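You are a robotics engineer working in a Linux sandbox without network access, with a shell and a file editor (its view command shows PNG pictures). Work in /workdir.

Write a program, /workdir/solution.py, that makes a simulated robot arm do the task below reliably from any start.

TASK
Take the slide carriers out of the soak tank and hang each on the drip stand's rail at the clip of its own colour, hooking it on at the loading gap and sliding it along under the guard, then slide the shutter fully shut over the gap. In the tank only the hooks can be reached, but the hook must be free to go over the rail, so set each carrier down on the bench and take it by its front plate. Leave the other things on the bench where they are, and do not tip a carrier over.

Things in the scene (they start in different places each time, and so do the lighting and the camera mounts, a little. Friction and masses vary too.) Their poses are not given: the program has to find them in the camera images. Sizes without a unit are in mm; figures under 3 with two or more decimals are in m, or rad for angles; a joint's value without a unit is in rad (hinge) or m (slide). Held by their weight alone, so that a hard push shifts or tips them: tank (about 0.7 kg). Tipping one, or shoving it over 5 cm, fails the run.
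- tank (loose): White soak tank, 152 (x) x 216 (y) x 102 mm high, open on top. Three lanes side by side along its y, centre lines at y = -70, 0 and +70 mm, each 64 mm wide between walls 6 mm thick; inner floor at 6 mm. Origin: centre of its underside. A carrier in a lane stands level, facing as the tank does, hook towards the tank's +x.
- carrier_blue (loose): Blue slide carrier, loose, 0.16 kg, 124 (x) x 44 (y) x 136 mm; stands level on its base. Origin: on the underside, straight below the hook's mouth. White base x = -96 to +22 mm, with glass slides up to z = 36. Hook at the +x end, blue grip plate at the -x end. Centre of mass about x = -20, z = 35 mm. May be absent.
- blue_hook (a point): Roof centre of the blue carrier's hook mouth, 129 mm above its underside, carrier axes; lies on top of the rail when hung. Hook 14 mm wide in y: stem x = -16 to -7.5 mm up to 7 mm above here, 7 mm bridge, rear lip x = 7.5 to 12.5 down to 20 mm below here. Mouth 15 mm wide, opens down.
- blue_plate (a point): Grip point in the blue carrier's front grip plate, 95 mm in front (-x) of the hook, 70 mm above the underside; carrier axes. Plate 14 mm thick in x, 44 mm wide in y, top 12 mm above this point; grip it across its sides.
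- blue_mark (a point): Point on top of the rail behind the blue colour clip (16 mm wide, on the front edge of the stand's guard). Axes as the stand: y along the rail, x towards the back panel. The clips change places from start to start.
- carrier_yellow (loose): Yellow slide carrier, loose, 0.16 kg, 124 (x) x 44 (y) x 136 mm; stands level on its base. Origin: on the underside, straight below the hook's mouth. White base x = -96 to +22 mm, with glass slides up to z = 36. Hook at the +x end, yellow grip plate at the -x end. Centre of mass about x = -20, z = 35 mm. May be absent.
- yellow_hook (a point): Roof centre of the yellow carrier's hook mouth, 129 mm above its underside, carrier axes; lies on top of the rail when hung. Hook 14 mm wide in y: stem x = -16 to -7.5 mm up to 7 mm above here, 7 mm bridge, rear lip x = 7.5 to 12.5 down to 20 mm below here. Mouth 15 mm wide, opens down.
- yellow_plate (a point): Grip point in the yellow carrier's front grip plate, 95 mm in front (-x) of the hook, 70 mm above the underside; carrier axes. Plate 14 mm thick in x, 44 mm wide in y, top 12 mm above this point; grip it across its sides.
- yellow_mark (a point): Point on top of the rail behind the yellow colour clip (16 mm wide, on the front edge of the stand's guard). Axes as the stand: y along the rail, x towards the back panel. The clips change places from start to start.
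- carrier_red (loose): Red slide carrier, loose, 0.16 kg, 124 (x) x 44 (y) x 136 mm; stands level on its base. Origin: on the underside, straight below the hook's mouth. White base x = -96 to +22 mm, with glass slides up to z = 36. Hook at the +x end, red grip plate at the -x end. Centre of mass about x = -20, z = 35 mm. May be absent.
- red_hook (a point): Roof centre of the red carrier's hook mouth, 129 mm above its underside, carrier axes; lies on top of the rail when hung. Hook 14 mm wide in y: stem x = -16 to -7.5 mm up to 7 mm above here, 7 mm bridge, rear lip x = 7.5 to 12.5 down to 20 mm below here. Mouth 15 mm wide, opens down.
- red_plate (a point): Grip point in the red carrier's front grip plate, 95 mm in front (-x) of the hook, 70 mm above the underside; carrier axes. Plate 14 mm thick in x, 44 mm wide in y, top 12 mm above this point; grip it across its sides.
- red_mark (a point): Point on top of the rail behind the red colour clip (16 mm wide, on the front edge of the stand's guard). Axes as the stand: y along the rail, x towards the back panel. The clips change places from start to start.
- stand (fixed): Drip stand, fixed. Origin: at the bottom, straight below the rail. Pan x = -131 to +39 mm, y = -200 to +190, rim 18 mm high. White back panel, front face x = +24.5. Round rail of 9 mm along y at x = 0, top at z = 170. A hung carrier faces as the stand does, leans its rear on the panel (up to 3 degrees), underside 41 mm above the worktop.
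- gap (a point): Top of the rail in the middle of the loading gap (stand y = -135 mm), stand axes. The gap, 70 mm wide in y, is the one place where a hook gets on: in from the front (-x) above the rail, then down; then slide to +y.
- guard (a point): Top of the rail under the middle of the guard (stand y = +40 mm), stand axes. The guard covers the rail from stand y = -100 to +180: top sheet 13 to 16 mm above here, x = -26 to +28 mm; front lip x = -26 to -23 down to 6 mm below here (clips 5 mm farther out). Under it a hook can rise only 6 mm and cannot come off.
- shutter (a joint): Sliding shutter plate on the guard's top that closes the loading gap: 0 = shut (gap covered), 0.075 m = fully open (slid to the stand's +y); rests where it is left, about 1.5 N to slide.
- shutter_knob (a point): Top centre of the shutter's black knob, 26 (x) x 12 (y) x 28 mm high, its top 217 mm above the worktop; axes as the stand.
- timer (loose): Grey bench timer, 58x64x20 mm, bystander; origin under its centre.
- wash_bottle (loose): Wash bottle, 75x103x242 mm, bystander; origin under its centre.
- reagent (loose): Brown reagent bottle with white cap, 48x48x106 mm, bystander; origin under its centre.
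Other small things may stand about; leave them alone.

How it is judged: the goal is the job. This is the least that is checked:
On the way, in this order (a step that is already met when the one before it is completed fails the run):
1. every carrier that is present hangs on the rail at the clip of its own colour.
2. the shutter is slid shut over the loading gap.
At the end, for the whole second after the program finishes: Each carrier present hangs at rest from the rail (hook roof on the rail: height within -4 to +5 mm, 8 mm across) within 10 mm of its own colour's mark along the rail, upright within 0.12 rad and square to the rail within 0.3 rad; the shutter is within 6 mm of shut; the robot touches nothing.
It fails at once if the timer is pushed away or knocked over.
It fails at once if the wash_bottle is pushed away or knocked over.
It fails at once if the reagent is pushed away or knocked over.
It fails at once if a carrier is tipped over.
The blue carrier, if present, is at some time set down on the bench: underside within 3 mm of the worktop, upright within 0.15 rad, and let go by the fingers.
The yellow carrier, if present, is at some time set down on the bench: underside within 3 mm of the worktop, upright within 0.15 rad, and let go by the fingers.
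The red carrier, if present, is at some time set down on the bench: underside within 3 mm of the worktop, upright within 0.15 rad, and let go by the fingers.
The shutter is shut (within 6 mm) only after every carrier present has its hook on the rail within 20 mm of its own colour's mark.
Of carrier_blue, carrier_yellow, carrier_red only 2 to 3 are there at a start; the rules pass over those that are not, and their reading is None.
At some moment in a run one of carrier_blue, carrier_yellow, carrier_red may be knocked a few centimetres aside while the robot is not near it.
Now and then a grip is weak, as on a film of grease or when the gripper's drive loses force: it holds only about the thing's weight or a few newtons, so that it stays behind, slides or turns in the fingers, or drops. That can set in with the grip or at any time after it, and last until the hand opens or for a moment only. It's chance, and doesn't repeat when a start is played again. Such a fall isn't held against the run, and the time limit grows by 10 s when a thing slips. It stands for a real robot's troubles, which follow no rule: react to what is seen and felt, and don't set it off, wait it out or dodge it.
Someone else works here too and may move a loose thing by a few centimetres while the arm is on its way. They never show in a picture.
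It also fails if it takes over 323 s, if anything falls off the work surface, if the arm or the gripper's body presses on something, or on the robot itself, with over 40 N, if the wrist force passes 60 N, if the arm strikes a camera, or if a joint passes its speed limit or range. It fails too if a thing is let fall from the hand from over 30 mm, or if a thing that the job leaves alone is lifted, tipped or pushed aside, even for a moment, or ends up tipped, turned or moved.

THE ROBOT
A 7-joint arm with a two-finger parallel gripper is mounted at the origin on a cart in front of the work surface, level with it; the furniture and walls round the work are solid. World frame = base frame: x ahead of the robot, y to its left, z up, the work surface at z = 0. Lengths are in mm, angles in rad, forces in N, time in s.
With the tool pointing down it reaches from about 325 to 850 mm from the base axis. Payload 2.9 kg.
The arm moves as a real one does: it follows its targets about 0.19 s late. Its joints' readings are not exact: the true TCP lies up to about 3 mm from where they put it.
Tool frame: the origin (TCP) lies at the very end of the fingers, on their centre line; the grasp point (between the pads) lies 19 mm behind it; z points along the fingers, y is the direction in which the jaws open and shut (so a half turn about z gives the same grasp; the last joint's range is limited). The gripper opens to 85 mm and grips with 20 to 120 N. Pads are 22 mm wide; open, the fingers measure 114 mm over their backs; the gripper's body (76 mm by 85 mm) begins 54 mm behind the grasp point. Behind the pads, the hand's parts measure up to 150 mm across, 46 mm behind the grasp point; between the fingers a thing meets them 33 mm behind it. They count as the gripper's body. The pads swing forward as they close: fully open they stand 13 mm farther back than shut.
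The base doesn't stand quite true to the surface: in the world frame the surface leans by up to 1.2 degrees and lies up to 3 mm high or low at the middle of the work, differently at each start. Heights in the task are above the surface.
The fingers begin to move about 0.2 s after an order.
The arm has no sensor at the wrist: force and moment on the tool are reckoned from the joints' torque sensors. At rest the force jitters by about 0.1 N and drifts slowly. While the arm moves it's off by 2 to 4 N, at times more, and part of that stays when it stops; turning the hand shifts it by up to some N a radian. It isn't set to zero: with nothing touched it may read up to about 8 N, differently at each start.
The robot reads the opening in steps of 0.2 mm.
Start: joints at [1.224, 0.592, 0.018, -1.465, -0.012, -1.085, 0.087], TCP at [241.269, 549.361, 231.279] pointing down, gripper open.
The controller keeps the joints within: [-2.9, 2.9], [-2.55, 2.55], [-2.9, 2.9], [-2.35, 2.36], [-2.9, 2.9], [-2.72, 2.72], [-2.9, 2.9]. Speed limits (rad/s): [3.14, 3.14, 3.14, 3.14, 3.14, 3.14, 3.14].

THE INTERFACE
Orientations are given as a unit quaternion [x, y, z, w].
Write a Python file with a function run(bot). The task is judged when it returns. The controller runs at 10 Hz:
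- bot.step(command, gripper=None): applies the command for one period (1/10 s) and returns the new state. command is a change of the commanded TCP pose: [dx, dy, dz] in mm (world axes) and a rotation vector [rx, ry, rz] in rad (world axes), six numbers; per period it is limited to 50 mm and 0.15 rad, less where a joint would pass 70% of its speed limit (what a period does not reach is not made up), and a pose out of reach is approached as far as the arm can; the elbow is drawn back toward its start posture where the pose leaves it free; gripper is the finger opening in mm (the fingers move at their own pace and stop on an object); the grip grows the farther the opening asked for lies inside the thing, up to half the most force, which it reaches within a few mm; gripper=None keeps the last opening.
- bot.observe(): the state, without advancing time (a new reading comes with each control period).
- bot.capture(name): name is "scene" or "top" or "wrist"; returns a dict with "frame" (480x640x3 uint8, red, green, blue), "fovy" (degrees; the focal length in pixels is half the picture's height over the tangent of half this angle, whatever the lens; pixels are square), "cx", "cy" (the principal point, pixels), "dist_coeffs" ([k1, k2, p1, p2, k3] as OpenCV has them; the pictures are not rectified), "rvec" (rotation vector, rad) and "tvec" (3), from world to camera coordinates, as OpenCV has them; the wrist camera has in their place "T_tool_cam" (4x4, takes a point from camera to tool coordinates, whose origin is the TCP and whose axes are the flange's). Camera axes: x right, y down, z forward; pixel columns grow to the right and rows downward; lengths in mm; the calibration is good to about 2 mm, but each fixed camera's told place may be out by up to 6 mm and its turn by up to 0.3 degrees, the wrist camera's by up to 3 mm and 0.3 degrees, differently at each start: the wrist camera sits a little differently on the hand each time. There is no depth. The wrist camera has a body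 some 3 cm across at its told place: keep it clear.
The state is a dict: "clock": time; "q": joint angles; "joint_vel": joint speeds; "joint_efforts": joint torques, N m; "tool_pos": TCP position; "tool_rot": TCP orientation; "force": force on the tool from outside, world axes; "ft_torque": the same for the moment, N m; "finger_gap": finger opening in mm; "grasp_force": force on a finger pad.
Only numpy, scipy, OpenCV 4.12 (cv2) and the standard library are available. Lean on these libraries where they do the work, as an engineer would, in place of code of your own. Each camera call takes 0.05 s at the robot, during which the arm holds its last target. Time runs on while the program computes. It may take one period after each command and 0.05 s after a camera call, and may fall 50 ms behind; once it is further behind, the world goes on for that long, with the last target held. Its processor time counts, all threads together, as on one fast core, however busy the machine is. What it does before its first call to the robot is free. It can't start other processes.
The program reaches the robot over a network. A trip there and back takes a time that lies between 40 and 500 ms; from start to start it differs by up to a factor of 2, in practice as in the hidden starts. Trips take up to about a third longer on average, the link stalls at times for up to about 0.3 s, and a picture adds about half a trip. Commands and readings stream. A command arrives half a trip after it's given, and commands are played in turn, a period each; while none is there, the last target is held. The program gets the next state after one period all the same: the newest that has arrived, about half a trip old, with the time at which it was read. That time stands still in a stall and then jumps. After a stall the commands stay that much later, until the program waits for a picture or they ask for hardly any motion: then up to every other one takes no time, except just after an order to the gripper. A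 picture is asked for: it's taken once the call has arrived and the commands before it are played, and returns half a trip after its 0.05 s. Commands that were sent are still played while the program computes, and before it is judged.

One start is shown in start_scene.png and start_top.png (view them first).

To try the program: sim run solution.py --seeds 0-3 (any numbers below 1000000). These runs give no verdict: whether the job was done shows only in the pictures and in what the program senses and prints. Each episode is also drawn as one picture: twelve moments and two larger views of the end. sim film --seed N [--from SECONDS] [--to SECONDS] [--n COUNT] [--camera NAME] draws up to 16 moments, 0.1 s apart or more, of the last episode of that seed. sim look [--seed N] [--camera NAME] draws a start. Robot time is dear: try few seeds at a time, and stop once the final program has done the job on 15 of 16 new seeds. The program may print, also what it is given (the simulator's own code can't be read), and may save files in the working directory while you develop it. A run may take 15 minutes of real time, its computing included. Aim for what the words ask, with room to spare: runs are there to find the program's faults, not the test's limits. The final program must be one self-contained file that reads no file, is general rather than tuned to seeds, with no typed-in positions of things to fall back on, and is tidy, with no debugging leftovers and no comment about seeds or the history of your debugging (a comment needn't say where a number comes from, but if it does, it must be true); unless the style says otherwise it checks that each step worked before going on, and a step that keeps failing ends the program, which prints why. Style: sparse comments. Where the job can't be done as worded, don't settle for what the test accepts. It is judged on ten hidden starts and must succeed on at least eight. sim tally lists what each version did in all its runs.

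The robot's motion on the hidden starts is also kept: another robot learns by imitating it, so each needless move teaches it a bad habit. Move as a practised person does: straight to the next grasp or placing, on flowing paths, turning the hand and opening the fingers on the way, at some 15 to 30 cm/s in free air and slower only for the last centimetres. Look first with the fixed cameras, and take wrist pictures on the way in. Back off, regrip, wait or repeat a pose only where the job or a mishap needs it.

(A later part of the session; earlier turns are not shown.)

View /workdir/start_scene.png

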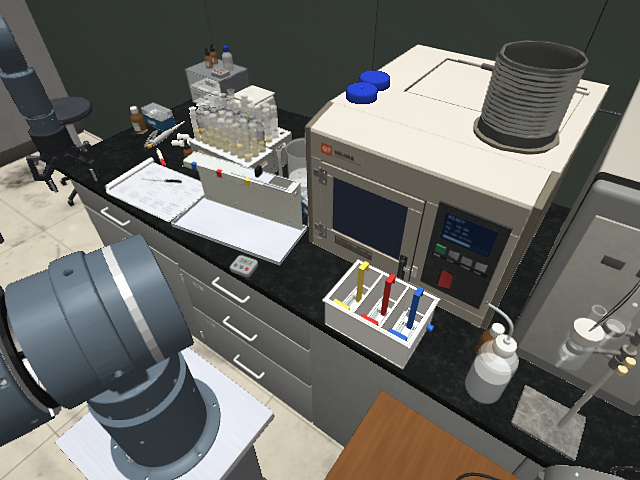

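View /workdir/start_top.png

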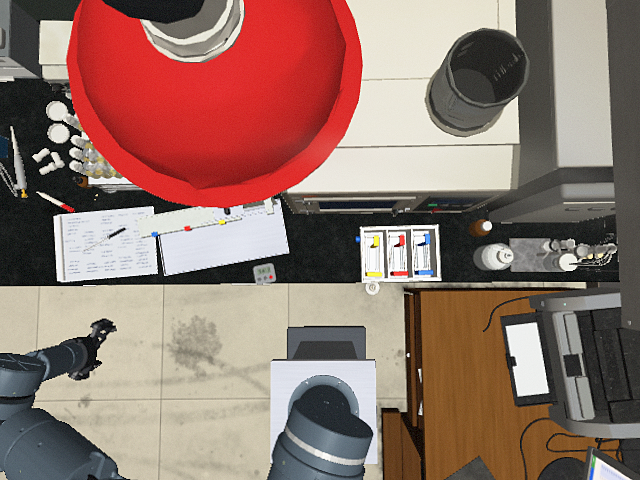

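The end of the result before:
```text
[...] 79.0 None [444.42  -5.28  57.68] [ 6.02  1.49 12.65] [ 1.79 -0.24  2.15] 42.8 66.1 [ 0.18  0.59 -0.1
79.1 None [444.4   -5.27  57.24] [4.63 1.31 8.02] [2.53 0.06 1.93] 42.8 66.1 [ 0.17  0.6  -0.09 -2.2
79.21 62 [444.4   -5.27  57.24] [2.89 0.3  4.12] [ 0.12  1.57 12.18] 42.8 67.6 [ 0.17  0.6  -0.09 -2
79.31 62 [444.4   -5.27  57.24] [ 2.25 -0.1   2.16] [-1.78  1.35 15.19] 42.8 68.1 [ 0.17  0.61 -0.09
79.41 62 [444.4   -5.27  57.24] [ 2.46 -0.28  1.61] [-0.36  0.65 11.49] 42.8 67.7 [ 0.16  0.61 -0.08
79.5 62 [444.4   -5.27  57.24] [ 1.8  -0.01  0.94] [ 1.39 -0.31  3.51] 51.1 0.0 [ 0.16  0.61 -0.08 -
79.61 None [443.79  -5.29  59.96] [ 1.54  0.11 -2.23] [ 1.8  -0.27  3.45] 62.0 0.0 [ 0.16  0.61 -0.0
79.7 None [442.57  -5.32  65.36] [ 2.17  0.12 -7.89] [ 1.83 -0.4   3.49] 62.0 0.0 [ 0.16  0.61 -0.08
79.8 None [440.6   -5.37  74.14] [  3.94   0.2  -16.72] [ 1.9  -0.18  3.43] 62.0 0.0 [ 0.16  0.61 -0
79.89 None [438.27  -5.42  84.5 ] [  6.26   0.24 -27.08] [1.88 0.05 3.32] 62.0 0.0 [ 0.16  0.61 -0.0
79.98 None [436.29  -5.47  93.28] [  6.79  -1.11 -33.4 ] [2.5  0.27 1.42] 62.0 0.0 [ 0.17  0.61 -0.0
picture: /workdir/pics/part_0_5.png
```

```bash
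cd /workdir && cat -n solution.py | sed -n 1,480p
```

```bash
cd /workdir && cat -n solution.py | sed -n 481,1000p
```

```bash
cd /workdir && cat dev.py rec.py lg.py sh.py t8.py; ls; sim tally
```

```text
     1	"""Hang the slide carriers on the drip stand at their own clips, then shut the shutter. Units: mm, rad, N, s."""
     2	import functools
     3	import itertools
     4	from collections import namedtuple
     5	
     6	import cv2
     7	import numpy as np
     8	from scipy.optimize import least_squares
     9	from scipy.spatial.transform import Rotation as Rot
    10	
    11	COLOURS = ("blue", "yellow", "red")
    12	HUES = {"blue": 110, "yellow": 25, "red": 0}
    13	RIM = 0.8
    14	LINEAR = np.float32(np.linspace(0, 1, 256) ** 2.2)
    15	
    16	# Shapes in each thing's own frame. A box is (low corner, high corner); a line is (end, end, darker side).
    17	PLATE = [((-102, -22, 4), (-88, 22, 82))]
    18	HOOK = [((-16, -7, 6), (-7.5, 7, 136)), ((-16, -7, 129), (12.5, 7, 136)), ((7.5, -7, 109), (12.5, 7, 136))]
    19	BASE_END = [((22, -19, 35), (22, 19, 35), (1, 0, 0))]
    20	STAND_BOXES = [((-26, -100, 164), (28, 180, 186)), ((24.5, -190, 6), (28, 180, 186)),
    21	               ((-26, -190, 164), (28, -170, 186))]
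    22	STAND_LINES = [((-131, -195, 18), (-131, 185, 18), (-1, 0, -1)), ((24.5, -180, 6), (24.5, 170, 6), (1, 0, 1)),
    23	               ((-26, -97, 186), (-26, 177, 186), (-1, 0, -1)), ((-26, -188, 186), (-26, -172, 186), (-1, 0, -1))]
    24	GUARD_ENDS = [((-22, 180, 186), (22, 180, 186), (0, 1, -1)), ((-14, -170, 186), (18, -170, 186), (0, 1, -1)),
    25	              ((-22, -190, 186), (22, -190, 186), (0, -1, -1))]
    26	PAN_END = [((-126, -200, 18), (30, -200, 18), (0, -1, -1))]
    27	ON_HOOK = [(x, y, 135) for x in (-14, -2, 10.5) for y in (-5, 5)] + [(-12, 0, 110), (-12, 0, 60)]
    28	ON_PLATE = [(-95, y, 81) for y in (-19, -7, 7, 19)]
    29	# Points just off the coloured parts, each with the direction in which it lies off.
    30	OFF_HOOK = [((17, 0, 135), (1, 0, 0)), ((-2, 12, 135), (0, 1, 0)), ((-2, -12, 135), (0, -1, 0))]
    31	OFF_PLATE = [((-95, 27, 81), (0, 1, 0)), ((-95, -27, 81), (0, -1, 0))]
    32	ROOF = (0, 0, 129)
    33	FLOOR_Z, HUNG_Z, GAP_Y, TANK_TOP, CARRIER_TOP = 6, 41, -135, 102, 136
    34	KNOB_SHUT_Y, SHUTTER_TRAVEL = -137, 75
    35	
    36	START_TCP = (241.269, 549.361, 231.279)
    37	# Each joint's offset from the one before, and its axis; fitted to the robot's own readings.
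    38	JOINTS = [((0, 0, 0), (0, 0, 1)), ((0, 126.6, 371.3), (0, 1, 0)), ((0, 0, 0), (0, 0, 1)), ((0, -99.3, 475.5), (0, -1, 0)),
    39	          ((0, 0, 0), (0, 0, 1)), ((0, -74, 373.7), (0, -1, 0)), ((0, 0, 0), (0, 0, 1))]
    40	SHOULDER, WRIST_TO_TCP, LEAST_REACH = (0, 0, 371), 359, 352
    41	PICTURE_AGE = 0.09  # by which a picture is older than the reading that comes with it
    42	PERIOD, ACCEL, TURN_ARM = 0.1, 450.0, 300.0
    43	FAST, BRISK, SLOW = 260, 150, 70
    44	FORCE_LIMIT, TRIES = 20, 5
    45	
    46	Grip = namedtuple("Grip", "point tilt width opening approach play")
    47	HOOK_GRIP = Grip((-11, 0, 122), 0.44, 14, 34, 55, 5)
    48	PLATE_GRIP = Grip((-95, 0, 68), 0.26, 44, 62, 48, 3.5)
    49	RAIL_GRIP = Grip((-95, 0, 84), 0.26, 44, 55, 36, 3.5)
    50	KNOB_GRIP = Grip((3, 0, 217), 0.35, 12, 30, 45, 0)
    51	Fit = namedtuple("Fit", "pose agree share slides")
    52	
    53	
    54	class Failure(Exception):
    55	    """The job cannot go on."""
    56	
    57	
    58	class Mishap(Exception):
    59	    """A step went wrong and can be tried again; `lost` says that the carrier's place is no longer known."""
    60	
    61	    def __init__(self, reason, lost=True):
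    62	        super().__init__(reason)
    63	        self.lost = lost
    64	
    65	
    66	# ---------------------------------------------------------------- geometry
    67	
    68	def pose(p=(0, 0, 0), turn=(0, 0, 0)):
    69	    T = np.eye(4)
    70	    T[:3, :3], T[:3, 3] = cv2.Rodrigues(np.array(turn, float))[0], p
    71	    return T
    72	
    73	
    74	def apply(T, points):
    75	    return np.asarray(points, float) @ T[:3, :3].T + T[:3, 3]
    76	
    77	
    78	def inv(T):
    79	    return np.linalg.inv(T)
    80	
    81	
    82	def turn_of(T):
    83	    return Rot.from_matrix(T[:3, :3]).as_rotvec()
    84	
    85	
    86	def yaw_of(T):
    87	    return np.arctan2(-T[0, 1], T[1, 1])
    88	
    89	
    90	def unit(v):
    91	    return v / np.maximum(np.linalg.norm(v, axis=-1, keepdims=True), 1e-9)
    92	
    93	
    94	def along(a, b, step):
    95	    n = max(2, int(np.linalg.norm(np.subtract(b, a)) / step))
    96	    return np.asarray(a, float) + np.outer((np.arange(n) + 0.5) / n, np.subtract(b, a))
    97	
    98	
    99	def turned(turn, about):
   100	    return pose(about, turn) @ pose(-np.array(about, float))
   101	
   102	
   103	def raised(T, dz):
   104	    return pose((0, 0, dz)) @ T
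   105	
   106	
   107	def hand_pose(point, tilt):
   108	    """Tool pose with its grasp point at `point`, the jaws along y and the hand leaning back by `tilt`."""
   109	    return pose(point, (0, -tilt, 0)) @ pose(turn=(np.pi, 0, 0)) @ pose((0, 0, 19))
   110	
   111	
   112	def backed(tool, distance):
   113	    return tool @ pose((0, 0, -distance))
   114	
   115	
   116	def reachable(tool, slack):
   117	    return np.linalg.norm(apply(tool, (0, 0, -WRIST_TO_TCP)) - SHOULDER) > LEAST_REACH - slack
   118	
   119	
   120	def flange_of(q):
   121	    return functools.reduce(np.matmul, (pose(p, np.multiply(axis, a)) for (p, axis), a in zip(JOINTS, q)))
   122	
   123	
   124	def hung_at(stand, y):
   125	    """The pose of a carrier that hangs on the rail and leans on the panel."""
   126	    return stand @ pose((0, y, HUNG_Z)) @ turned((0, -0.025, 0), ROOF)
   127	
   128	
   129	# ---------------------------------------------------------------- vision
   130	
   131	def hand_boxes(opening):
   132	    """The parts of one half of the hand that hide things from the wrist camera, in the tool's frame."""
   133	    y, z = opening / 2, -13 * (opening / 85) ** 2
   134	    return [((-11, y + 3, z - 40), (11, y + 9, z)), ((-12, y + 2, -80), (10, y + 30, z - 40)),
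   135	            ((-12, y + 30, -80), (6, 70, z - 50)), ((-12, 0, -90), (8, 50, -73))]
   136	
   137	
   138	class View:
   139	    def __init__(self, shot, mount=np.eye(4), tool=None, opening=0):
   140	        self.rgb, self.mount, self.tool, self.cache = shot["frame"], mount, tool, {}
   141	        self.size = np.array(self.rgb.shape[1::-1])
   142	        self.f = self.size[1] / 2 / np.tan(np.radians(shot["fovy"]) / 2)
   143	        self.K = np.array([[self.f, 0, shot["cx"]], [0, self.f, shot["cy"]], [0, 0, 1]])
   144	        self.dist = np.asarray(shot["dist_coeffs"], float)
   145	        self.hand = np.zeros(self.rgb.shape[:2], np.uint8)
   146	        if tool is None:
   147	            self.told = pose(np.ravel(shot["tvec"]), np.ravel(shot["rvec"]))
   148	        else:
   149	            self.told = inv(tool @ np.asarray(shot["T_tool_cam"]))
   150	            for box, side in itertools.product(hand_boxes(opening), (1, -1)):
   151	                corners = np.array(list(itertools.product(*zip(*box)))) * (1, side, 1)
   152	                cv2.fillConvexPoly(self.hand, cv2.convexHull(np.int32(self.pixels(apply(tool, corners)))), 1)
   153	
   154	    @property
   155	    def to_cam(self):
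   156	        return self.mount @ self.told
   157	
   158	    @property
   159	    def eye(self):
   160	        return inv(self.to_cam)[:3, 3]
   161	
   162	    def pixels(self, points):
   163	        p = apply(self.to_cam, points).reshape(-1, 3)
   164	        p[:, 2] = np.maximum(p[:, 2], 0.6 * np.hypot(p[:, 0], p[:, 1]))
   165	        return cv2.projectPoints(p, np.zeros(3), np.zeros(3), self.K, self.dist)[0].reshape(-1, 2)
   166	
   167	    def normalised(self, uv):
   168	        return cv2.undistortPoints(np.asarray(uv, float).reshape(-1, 1, 2), self.K, self.dist).reshape(-1, 2)
   169	
   170	    def at_height(self, uv, z, frame=np.eye(4)):
   171	        """Where the pixels' rays meet the plane at height z, in `frame`."""
   172	        T, n = inv(self.to_cam @ frame), self.normalised(uv)
   173	        rays = np.c_[n, np.ones(len(n))] @ T[:3, :3].T
   174	        return T[:3, 3] + rays * ((z - T[2, 3]) / rays[:, 2:])
   175	
   176	    def lookup(self, image, points):
   177	        u, v = self.pixels(points).round().astype(int).clip(0, self.size - 1).T
   178	        return image[v, u].reshape(np.shape(points)[:-1])
   179	
   180	    def cached(self, key, make):
   181	        if key not in self.cache:
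   182	            self.cache[key] = make()
   183	        return self.cache[key]
   184	
   185	    @property
   186	    def light(self):
   187	        return self.cached("light", lambda: cv2.LUT(self.rgb, LINEAR))
   188	
   189	    def tint(self, colour):
   190	        """Saturation where the hue is that of the colour, zero elsewhere."""
   191	        h, s, v = self.cached("hsv", lambda: cv2.split(cv2.cvtColor(self.rgb, cv2.COLOR_RGB2HSV)))
   192	        near = np.uint8(np.abs((np.arange(256) - HUES[colour] + 90) % 180 - 90) <= 10)
   193	        return self.cached((colour, "tint"), lambda: s * (cv2.LUT(h, near) & (v > 45)))
   194	
   195	    def mask(self, colour):
   196	        return np.uint8(self.tint(colour) > 105)
   197	
   198	    def distance(self, colour, points):
   199	        """Pixels from each point to the nearest patch of the colour, at most 8."""
   200	        image = self.cached((colour, "far"), lambda: cv2.distanceTransform(1 - self.mask(colour), cv2.DIST_L2, 3))
   201	        return np.minimum(self.lookup(image, points), 8)
   202	
   203	    def blobs(self, colour, least, most):
   204	        _, _, stats, centres = cv2.connectedComponentsWithStats(self.mask(colour))
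   205	        area = stats[1:, cv2.CC_STAT_AREA]
   206	        return centres[1:][(area >= least) & (area <= most)]
   207	
   208	
   209	def blocked(eye, points, boxes, margin=0.3):
   210	    """Which points have a box between them and the eye."""
   211	    lo, hi = np.array(boxes, float).transpose(1, 0, 2)[:, :, None]
   212	    ray = points - eye + 1e-9
   213	    a, b = (lo + margin - eye) / ray, (hi - margin - eye) / ray
   214	    enter, leave = np.minimum(a, b).max(2), np.maximum(a, b).min(2)
   215	    return ((enter < leave) & (enter < 1) & (leave > 0)).any(0)
   216	
   217	
   218	def line_marks(eye, lines, step):
   219	    """Rows of (point, tangent, outward direction) along the lines, about `step` rad apart as seen from the eye."""
   220	    rows = []
   221	    for a, b, out in np.array(lines, float):
   222	        p = along(a, b, step * np.linalg.norm(b - a) / max(np.linalg.norm(unit(b - eye) - unit(a - eye)), 1e-6))
   223	        rows.append(np.c_[p, np.tile(np.r_[unit(b - a), out], (len(p), 1))])
   224	    return np.vstack(rows)
   225	
   226	
   227	def outline(eye, boxes, radius=0.0, others=()):
   228	    """Marks on the visible silhouette of a group of boxes with rounded edges."""
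   229	    lines, cores = [], np.array(boxes, float) + [[radius], [-radius]]
   230	    for box, (i, j), si, sj in itertools.product(cores, ((0, 1), (0, 2), (1, 2)), (0, 1), (0, 1)):
   231	        if ((eye[i] > box[si, i]) == si) != ((eye[j] > box[sj, j]) == sj):
   232	            ends, out = box.copy(), np.zeros(3)
   233	            ends[:, i], ends[:, j] = box[si, i], box[sj, j]
   234	            out[i], out[j] = 2 * si - 1, 2 * sj - 1
   235	            lines.append((*ends, out))
   236	    marks = line_marks(eye, lines, 0.008)
   237	    side = unit(np.cross(marks[:, 3:6], marks[:, :3] - eye))
   238	    marks[:, 6:] = side * np.sign((side * marks[:, 6:]).sum(1))[:, None]
   239	    marks[:, :3] += radius * marks[:, 6:]
   240	    inner = blocked(eye, eye + 3 * (marks[:, :3] + 0.5 * marks[:, 6:] - eye), cores, -0.3 * radius)
   241	    return marks[~inner & ~blocked(eye, marks[:, :3], [*cores, *others])]
   242	
   243	
   244	def find_edges(view, T, marks, channel, reach):
   245	    """How many marks are in view; those with an edge within `reach` pixels, the edge points and their normals."""
   246	    p = marks[:, :3]
   247	    uv, ahead, outside = view.pixels(apply(T, [p, p + marks[:, 3:6], p + marks[:, 6:]])).reshape(3, -1, 2)
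   248	    normal = unit((ahead - uv)[:, ::-1] * (1, -1))
   249	    normal *= np.sign((normal * (outside - uv)).sum(1))[:, None]
   250	    offsets = np.arange(-reach - 3, reach + 3.1, 0.5)
   251	    line = np.float32(uv[:, None] + offsets[:, None] * normal[:, None])
   252	    profile = cv2.remap(view.light, line, None, cv2.INTER_LINEAR)
   253	    change, brightness = profile[:, :-4] - profile[:, 4:], profile.mean(2)
   254	    if channel == "grey":
   255	        fall = change.mean(2)
   256	        valid = fall[:, 4:-4] > 0.008 + 0.12 * brightness[:, 2:-10]
   257	    else:
   258	        fall, tint = np.linalg.norm(change, axis=2), cv2.remap(view.tint(channel), line, None, cv2.INTER_LINEAR)
   259	        inside = np.maximum(tint[:, :-12], tint[:, 3:-9])
   260	        valid = (fall[:, 4:-4] > 0.012) & (inside > 45) & (tint[:, 12:] < 0.6 * inside)
   261	    valid &= (fall[:, 4:-4] >= fall[:, 3:-5]) & (fall[:, 4:-4] >= fall[:, 5:-3])
   262	    strength = fall[:, 4:-4] if channel == "grey" else inside + 1.0 * fall[:, 4:-4]
   263	    score = valid * strength * (1 - 0.3 * np.abs(offsets[6:-6]) / reach)
   264	    window = score.argmax(1)[:, None] + 4 + np.arange(-3, 4)
   265	    peak = np.take_along_axis(fall, window, 1)
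   266	    weight = np.maximum(peak - 0.4 * peak[:, 3:4], 1e-9)
   267	    offset = (weight * offsets[2:-2][window]).sum(1) / weight.sum(1)
   268	    if channel != "grey" and view.tool is not None:  # a lit rim darkens before it ends
   269	        offset += RIM * (np.take_along_axis(change.mean(2), window[:, 3:4], 1)[:, 0] > 0)
   270	    found = uv + normal * offset[:, None]
   271	    shown = ((uv > 6) & (uv < view.size - 7)).all(1) & (view.lookup(view.hand, apply(T, p)) == 0)
   272	    good = shown & (score.max(1) > 0) & ((found > 4) & (found < view.size - 5)).all(1)
   273	    return shown.sum(), p[good], found[good], normal[good]
   274	
   275	
   276	def fit(views, model, T, spread, reaches, pivot, slide=0.0, twist=0.0):
   277	    """Refine pose T on the edges that model(eye) lists.
   278	
   279	    `spread` is how far each of the pose's six freedoms may be out. `slide` lets each coloured part move along y,
   280	    and `twist` lets the camera turn on its mount.
   281	    """
   282	    spread = np.r_[spread, [slide] * 3, [twist] * 3]
   283	    free, x, centre, mounts = spread > 0, np.zeros(12), pose(pivot), [v.mount for v in views]
   284	    start, back, result = T @ centre, inv(centre), Fit(T, 0, 0.0, np.zeros(3))
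   285	    for reach in reaches:
   286	        seen, total = [], 0
   287	        for view, mount in zip(views, mounts):
   288	            for channel, marks in model(apply(inv(result.pose), view.eye)):
   289	                if len(marks):
   290	                    slides = np.outer([channel == c for c in COLOURS], (0, 1, 0))
   291	                    moved = result.pose @ pose(x[6:9] @ slides)
   292	                    shown, p, uv, normal = find_edges(view, moved, marks, channel, reach)
   293	                    total += shown
   294	                    if len(p):
   295	                        seen.append((view.f, mount @ view.told, p, slides, view.normalised(uv), normal))
   296	        if not seen:
   297	            return result._replace(agree=0, share=0.0)
   298	
   299	        def misses(z):
   300	            x[free] = z * spread[free]
   301	            turn, body, out = pose(turn=x[9:]), start @ pose(x[:3], x[3:6]) @ back, []
   302	            for f, to_cam, p, slides, target, normal in seen:
   303	                q = apply(turn @ to_cam @ body, p + x[6:9] @ slides)
   304	                out.append(f * ((q[:, :2] / q[:, 2:] - target) * normal).sum(1))
   305	            return np.concatenate(out)
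   306	
   307	        def cost(z, scale=max(0.6, reach / 4)):
   308	            r = misses(z)
   309	            return np.r_[np.sign(r) * scale * np.sqrt(np.log1p((r / scale) ** 2)), z]
   310	
   311	        z = least_squares(cost, x[free] / spread[free], ftol=1e-3, max_nfev=10).x
   312	        agree = int((np.abs(misses(z)) < 1.3).sum())
   313	        result = Fit(start @ pose(x[:3], x[3:6]) @ back, agree, agree / total, x[6:9].copy())
   314	        for view, mount in zip(views, mounts):
   315	            view.mount = pose(turn=x[9:]) @ mount
   316	    return result
   317	
   318	
   319	def carrier_model(colour, below=np.inf, base=False):
   320	    def model(eye):
   321	        marks = np.vstack([outline(eye, PLATE, 3, HOOK), outline(eye, HOOK, 1.5, PLATE)])
   322	        end = line_marks(eye, BASE_END, 0.004)
   323	        end = end[~blocked(eye, end[:, :3], HOOK, -1.5) & base]
   324	        return [(colour, marks[marks[:, 2] < below]), ("grey", end)]
   325	    return model
   326	
   327	
   328	def clip_model(clips):
   329	    shapes = {c: [((-31, y - 8, 168.3), (-29, y + 8, 189)), ((-31, y - 8, 187), (-19.7, y + 8, 189))]
   330	              for c, y in clips.items()}
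   331	    return lambda eye: [(c, outline(eye, boxes)) for c, boxes in shapes.items()]
   332	
   333	
   334	def stand_model(clips, lines=STAND_LINES + GUARD_ENDS + PAN_END):
   335	    solids = STAND_BOXES + [((-32, y - 11, 166), (-19, y + 11, 190)) for y in clips.values()]
   336	
   337	    def model(eye):
   338	        marks = line_marks(eye, lines, 0.008)
   339	        return clip_model(clips)(eye) + [("grey", marks[~blocked(eye, marks[:, :3], solids)])]
   340	    return model
   341	
   342	
   343	def fit_stand(views, T, clips, reach, ends, twist=0.0):
   344	    """The stand's fit and its clips' places: first by the clips, then by its ends, then by all its edges."""
   345	    pivot, spread = (-26, 40, 186), [5, 8, 5, .015, .015, .02]
   346	    for lines, freedom, reaches, slide, turn in ((None, [5, 5, 3, .005, .002, .01], (reach, 5), 2, 0),
   347	                                                 (ends, [1, 10, 1, 0, 0, 0], (reach, 5), 10, 0),
   348	                                                 (STAND_LINES + GUARD_ENDS + PAN_END, spread, (5, 3, 2), 4, twist)):
   349	        found = fit(views, stand_model(clips, lines) if lines else clip_model(clips), T, freedom, reaches, pivot, slide, turn)
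   350	        T, clips = found.pose, {c: clips[c] + d for c, d in zip(COLOURS, found.slides)}
   351	    return found, clips
   352	
   353	
   354	def find_stand(scene, top):
   355	    """Find the row of three clips at the guard's height; one of them may be hidden from above."""
   356	    spots, fits = [], []
   357	    for c in COLOURS:
   358	        blobs = scene.blobs(c, 10, 120)
   359	        if not len(blobs):
   360	            raise Failure(f"the {c} clip is not in the picture")
   361	        rays = np.array([scene.at_height(blobs, z) for z in range(164, 202, 3)]).swapaxes(0, 1)
   362	        spots.append(list(zip(rays, top.distance(c, rays))))
   363	    for trio in itertools.product(*spots):
   364	        cost = np.sort([d for _, d in trio], 0)[:2].sum(0)
   365	        if cost.min() > 8:
   366	            continue
   367	        row = np.array([ray[cost.argmin()] for ray, _ in trio])
   368	        first, middle, last = row[np.argsort(row[:, 1])]
   369	        axis = unit(last - first)
   370	        steps = np.array([middle - first, last - middle]) @ axis
   371	        if 60 < steps.min() and steps.max() < 130 and np.linalg.norm(np.cross(middle - first, axis)) < 10:
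   372	            T = pose(row.mean(0), (0, 0, np.arctan2(-axis[0], axis[1]))) @ pose((29, -45, -182))
   373	            fits.append(fit_stand([scene, top], T, dict(zip(COLOURS, apply(inv(T), row)[:, 1])), 6, GUARD_ENDS + PAN_END))
   374	    found, clips = max(fits, key=lambda f: f[0].agree, default=(None, None))
   375	    if found is None or found.agree < 70:
   376	        raise Failure("the stand is not in the pictures")
   377	    return found.pose, clips
   378	
   379	
   380	def mismatch(views, colour, poses, on=ON_HOOK + ON_PLATE, off=OFF_HOOK + OFF_PLATE):
   381	    """For each pose, how badly the carrier's points match the colour in the pictures."""
   382	    off, outward = np.array(off, float).swapaxes(0, 1)
   383	    points = np.einsum("nij,kj->nki", poses[:, :3, :3], np.vstack([on, off])) + poses[:, None, :3, 3]
   384	    cost = 0
   385	    for view in views:
   386	        far = np.where(view.lookup(view.hand, points), 1.0, view.distance(colour, points))
   387	        facing = np.einsum("nij,kj,nki->nk", poses[:, :3, :3], outward, view.eye - points[:, len(on):]) > 5
   388	        cost = cost + far[:, :len(on)].mean(1) + 3 * ((far[:, len(on):] == 0) & ~facing).mean(1)
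   389	    return cost / len(views)
   390	
   391	
   392	def guesses(view, colour, frame, heights, turns, near=None, within=np.inf):
   393	    """Poses that put the hook's or the plate's top on a patch of the colour."""
   394	    v, u = np.nonzero(cv2.erode(view.mask(colour), np.ones((2, 2))))
   395	    turns, poses = np.array([pose(turn=t) for t in turns]), [np.zeros((0, 4, 4))]
   396	    for z, anchor in itertools.product(heights if len(u) else (), np.array([(-2, 0, 135), (-95, 0, 81)])):
   397	        p = view.at_height(np.c_[u, v], z + anchor[2], frame)
   398	        if near is not None:
   399	            p = p[np.linalg.norm(p[:, :2] - apply(inv(frame) @ near, anchor)[:2], axis=1) < within]
   400	        p = p[np.unique((p[:, :2] // 3) @ (1, 4096), return_index=True)[1]]
   401	        batch = np.repeat([turns @ pose(-anchor)], len(p), 0)
   402	        batch[..., :3, 3] += p[:, None]
   403	        poses.append(frame @ batch.reshape(-1, 4, 4))
   404	    return np.vstack(poses)
   405	
   406	
   407	def best_fit(views, colour, poses, model, spread, pivot, tries=2):
   408	    """Fit from the most promising of the poses and keep the fit that agrees best."""
   409	    fits, cost = [Fit(None, 0, 0.0, None)], mismatch(views, colour, poses) if len(poses) else np.zeros(0)
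   410	    while len(fits) <= tries and np.isfinite(cost).any():
   411	        T = poses[cost.argmin()]
   412	        fits.append(fit(views, model, T, spread, (12, 6, 3), pivot))
   413	        if fits[-1].share > 0.75:
   414	            break
   415	        ends = np.array([(0, 0, 135, 1), (-95, 0, 81, 1)]).T
   416	        cost[np.abs((poses - T) @ ends).max((1, 2)) < 8] = np.inf
   417	    return max(fits, key=lambda f: f.agree)
   418	
   419	
   420	def find_in_tank(scene, top, colour):
   421	    """A carrier's pose from the fixed cameras at the start, or None if it is absent."""
   422	    blobs = top.blobs(colour, 15, 400)
   423	    if not len(blobs):
   424	        return None
   425	    poses = np.array([pose((x, y, FLOOR_Z), (0, 0, yaw)) @ pose((95, 0, 0))
   426	                      for x, y, _ in top.at_height(blobs, FLOOR_Z + 78) for yaw in np.arange(-0.8, 0.8, 0.06)])
   427	    cost = mismatch([scene, top], colour, poses)
   428	    NOTE("tank", None, colour, cost.min())
   429	    if cost.min() > 3.5:
   430	        return None
   431	    return fit([scene, top], carrier_model(colour), poses[cost.argmin()], [6, 6, 3, 0, 0, .06], (5, 3), (-50, 0, 100)).pose
   432	
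   433	
   434	def find_hung(view, colour, stand):
   435	    """Fit a carrier that hangs somewhere along the rail."""
   436	    poses = hung_at(stand, 0) + np.arange(-170, 180)[:, None, None] * (stand @ (pose((0, 1, 0)) - np.eye(4)))
   437	    cost = mismatch([view], colour, poses, ON_PLATE, OFF_PLATE)
   438	    spread = [.5, 5, .7, .01, .015, .03] if view.tool is not None else [3, 5, 0, 0, 0, 0]
   439	    start = poses[int(np.median(np.flatnonzero(cost < cost.min() + 0.05)))]
   440	    return fit([view], carrier_model(colour, below=85), start, spread, (8, 5, 3), (22, 0, 0))
   441	
   442	
   443	def find_free_spot(top, start, end):
   444	    """The clearest place for a carrier on the bare bench between two points, seen from above."""
   445	    xs, ys = np.arange(start[0] - 200, end[0] + 150, 2.0), np.arange(start[1], end[1], 4.0)
   446	    grid = np.dstack([*np.meshgrid(xs, ys, indexing="ij"), np.zeros((len(xs), len(ys)))])
   447	    picture = cv2.medianBlur(top.rgb, 3).astype(float)
   448	    between = top.lookup(picture.max(2), along(start, end, 4) * (1, 1, 0))
   449	    bare = top.lookup(picture.max(2), grid) < np.percentile(between, 25) + 28
   450	    room = cv2.distanceTransform(np.pad(np.uint8(bare), 1), cv2.DIST_L2, 5)[1:-1, 1:-1]
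   451	    room = cv2.erode(room, np.ones((63, 1)), anchor=(0, 51), borderValue=0)  # over the carrier's length
   452	    tool = hand_pose(PLATE_GRIP.point, PLATE_GRIP.tilt)
   453	    wrist = grid + apply(tool, (0, 0, -WRIST_TO_TCP)) - SHOULDER
   454	    room[np.linalg.norm(wrist, axis=2) < LEAST_REACH] = 0
   455	    if room.max() < 9:
   456	        raise Failure("there is no free place on the bench")
   457	    return grid[room > room.max() - 1.5].mean(0)
   458	
   459	
   460	def find_knob(view, stand):
   461	    """The shutter knob's y on the stand: where its shape covers most black."""
   462	    ys = np.arange(KNOB_SHUT_Y - 10, KNOB_SHUT_Y + SHUTTER_TRAVEL + 10, 0.5)
   463	    face = np.array([(-10, y, z) for y in np.arange(-4.5, 5) for z in (196, 199, 202, 205)])
   464	    grey = view.lookup(view.light[..., 1], apply(stand, face + ys[:, None, None] * (0, 1, 0))).mean(1)
   465	    if grey.min() > 0.1 * grey.max():
   466	        raise Failure("the shutter's knob is not in the picture")
   467	    return ys[grey < grey.min() + 0.08 * np.ptp(grey)].mean()
   468	
   469	
   470	# ---------------------------------------------------------------- motion
   471	
   472	def plan(start, legs):
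   473	    """Poses, a period apart, along legs of (pose, speed, radius of the corner at its end)."""
   474	    nodes = np.array([np.r_[T[:3, 3], TURN_ARM * turn_of(T @ inv(start))] for T in [start] + [leg[0] for leg in legs]])
   475	    points, limits = [nodes[0]], [0.0]
   476	
   477	    def add(new, speed):
   478	        points.extend(new)
   479	        limits.extend([speed] * len(new))
   480
```

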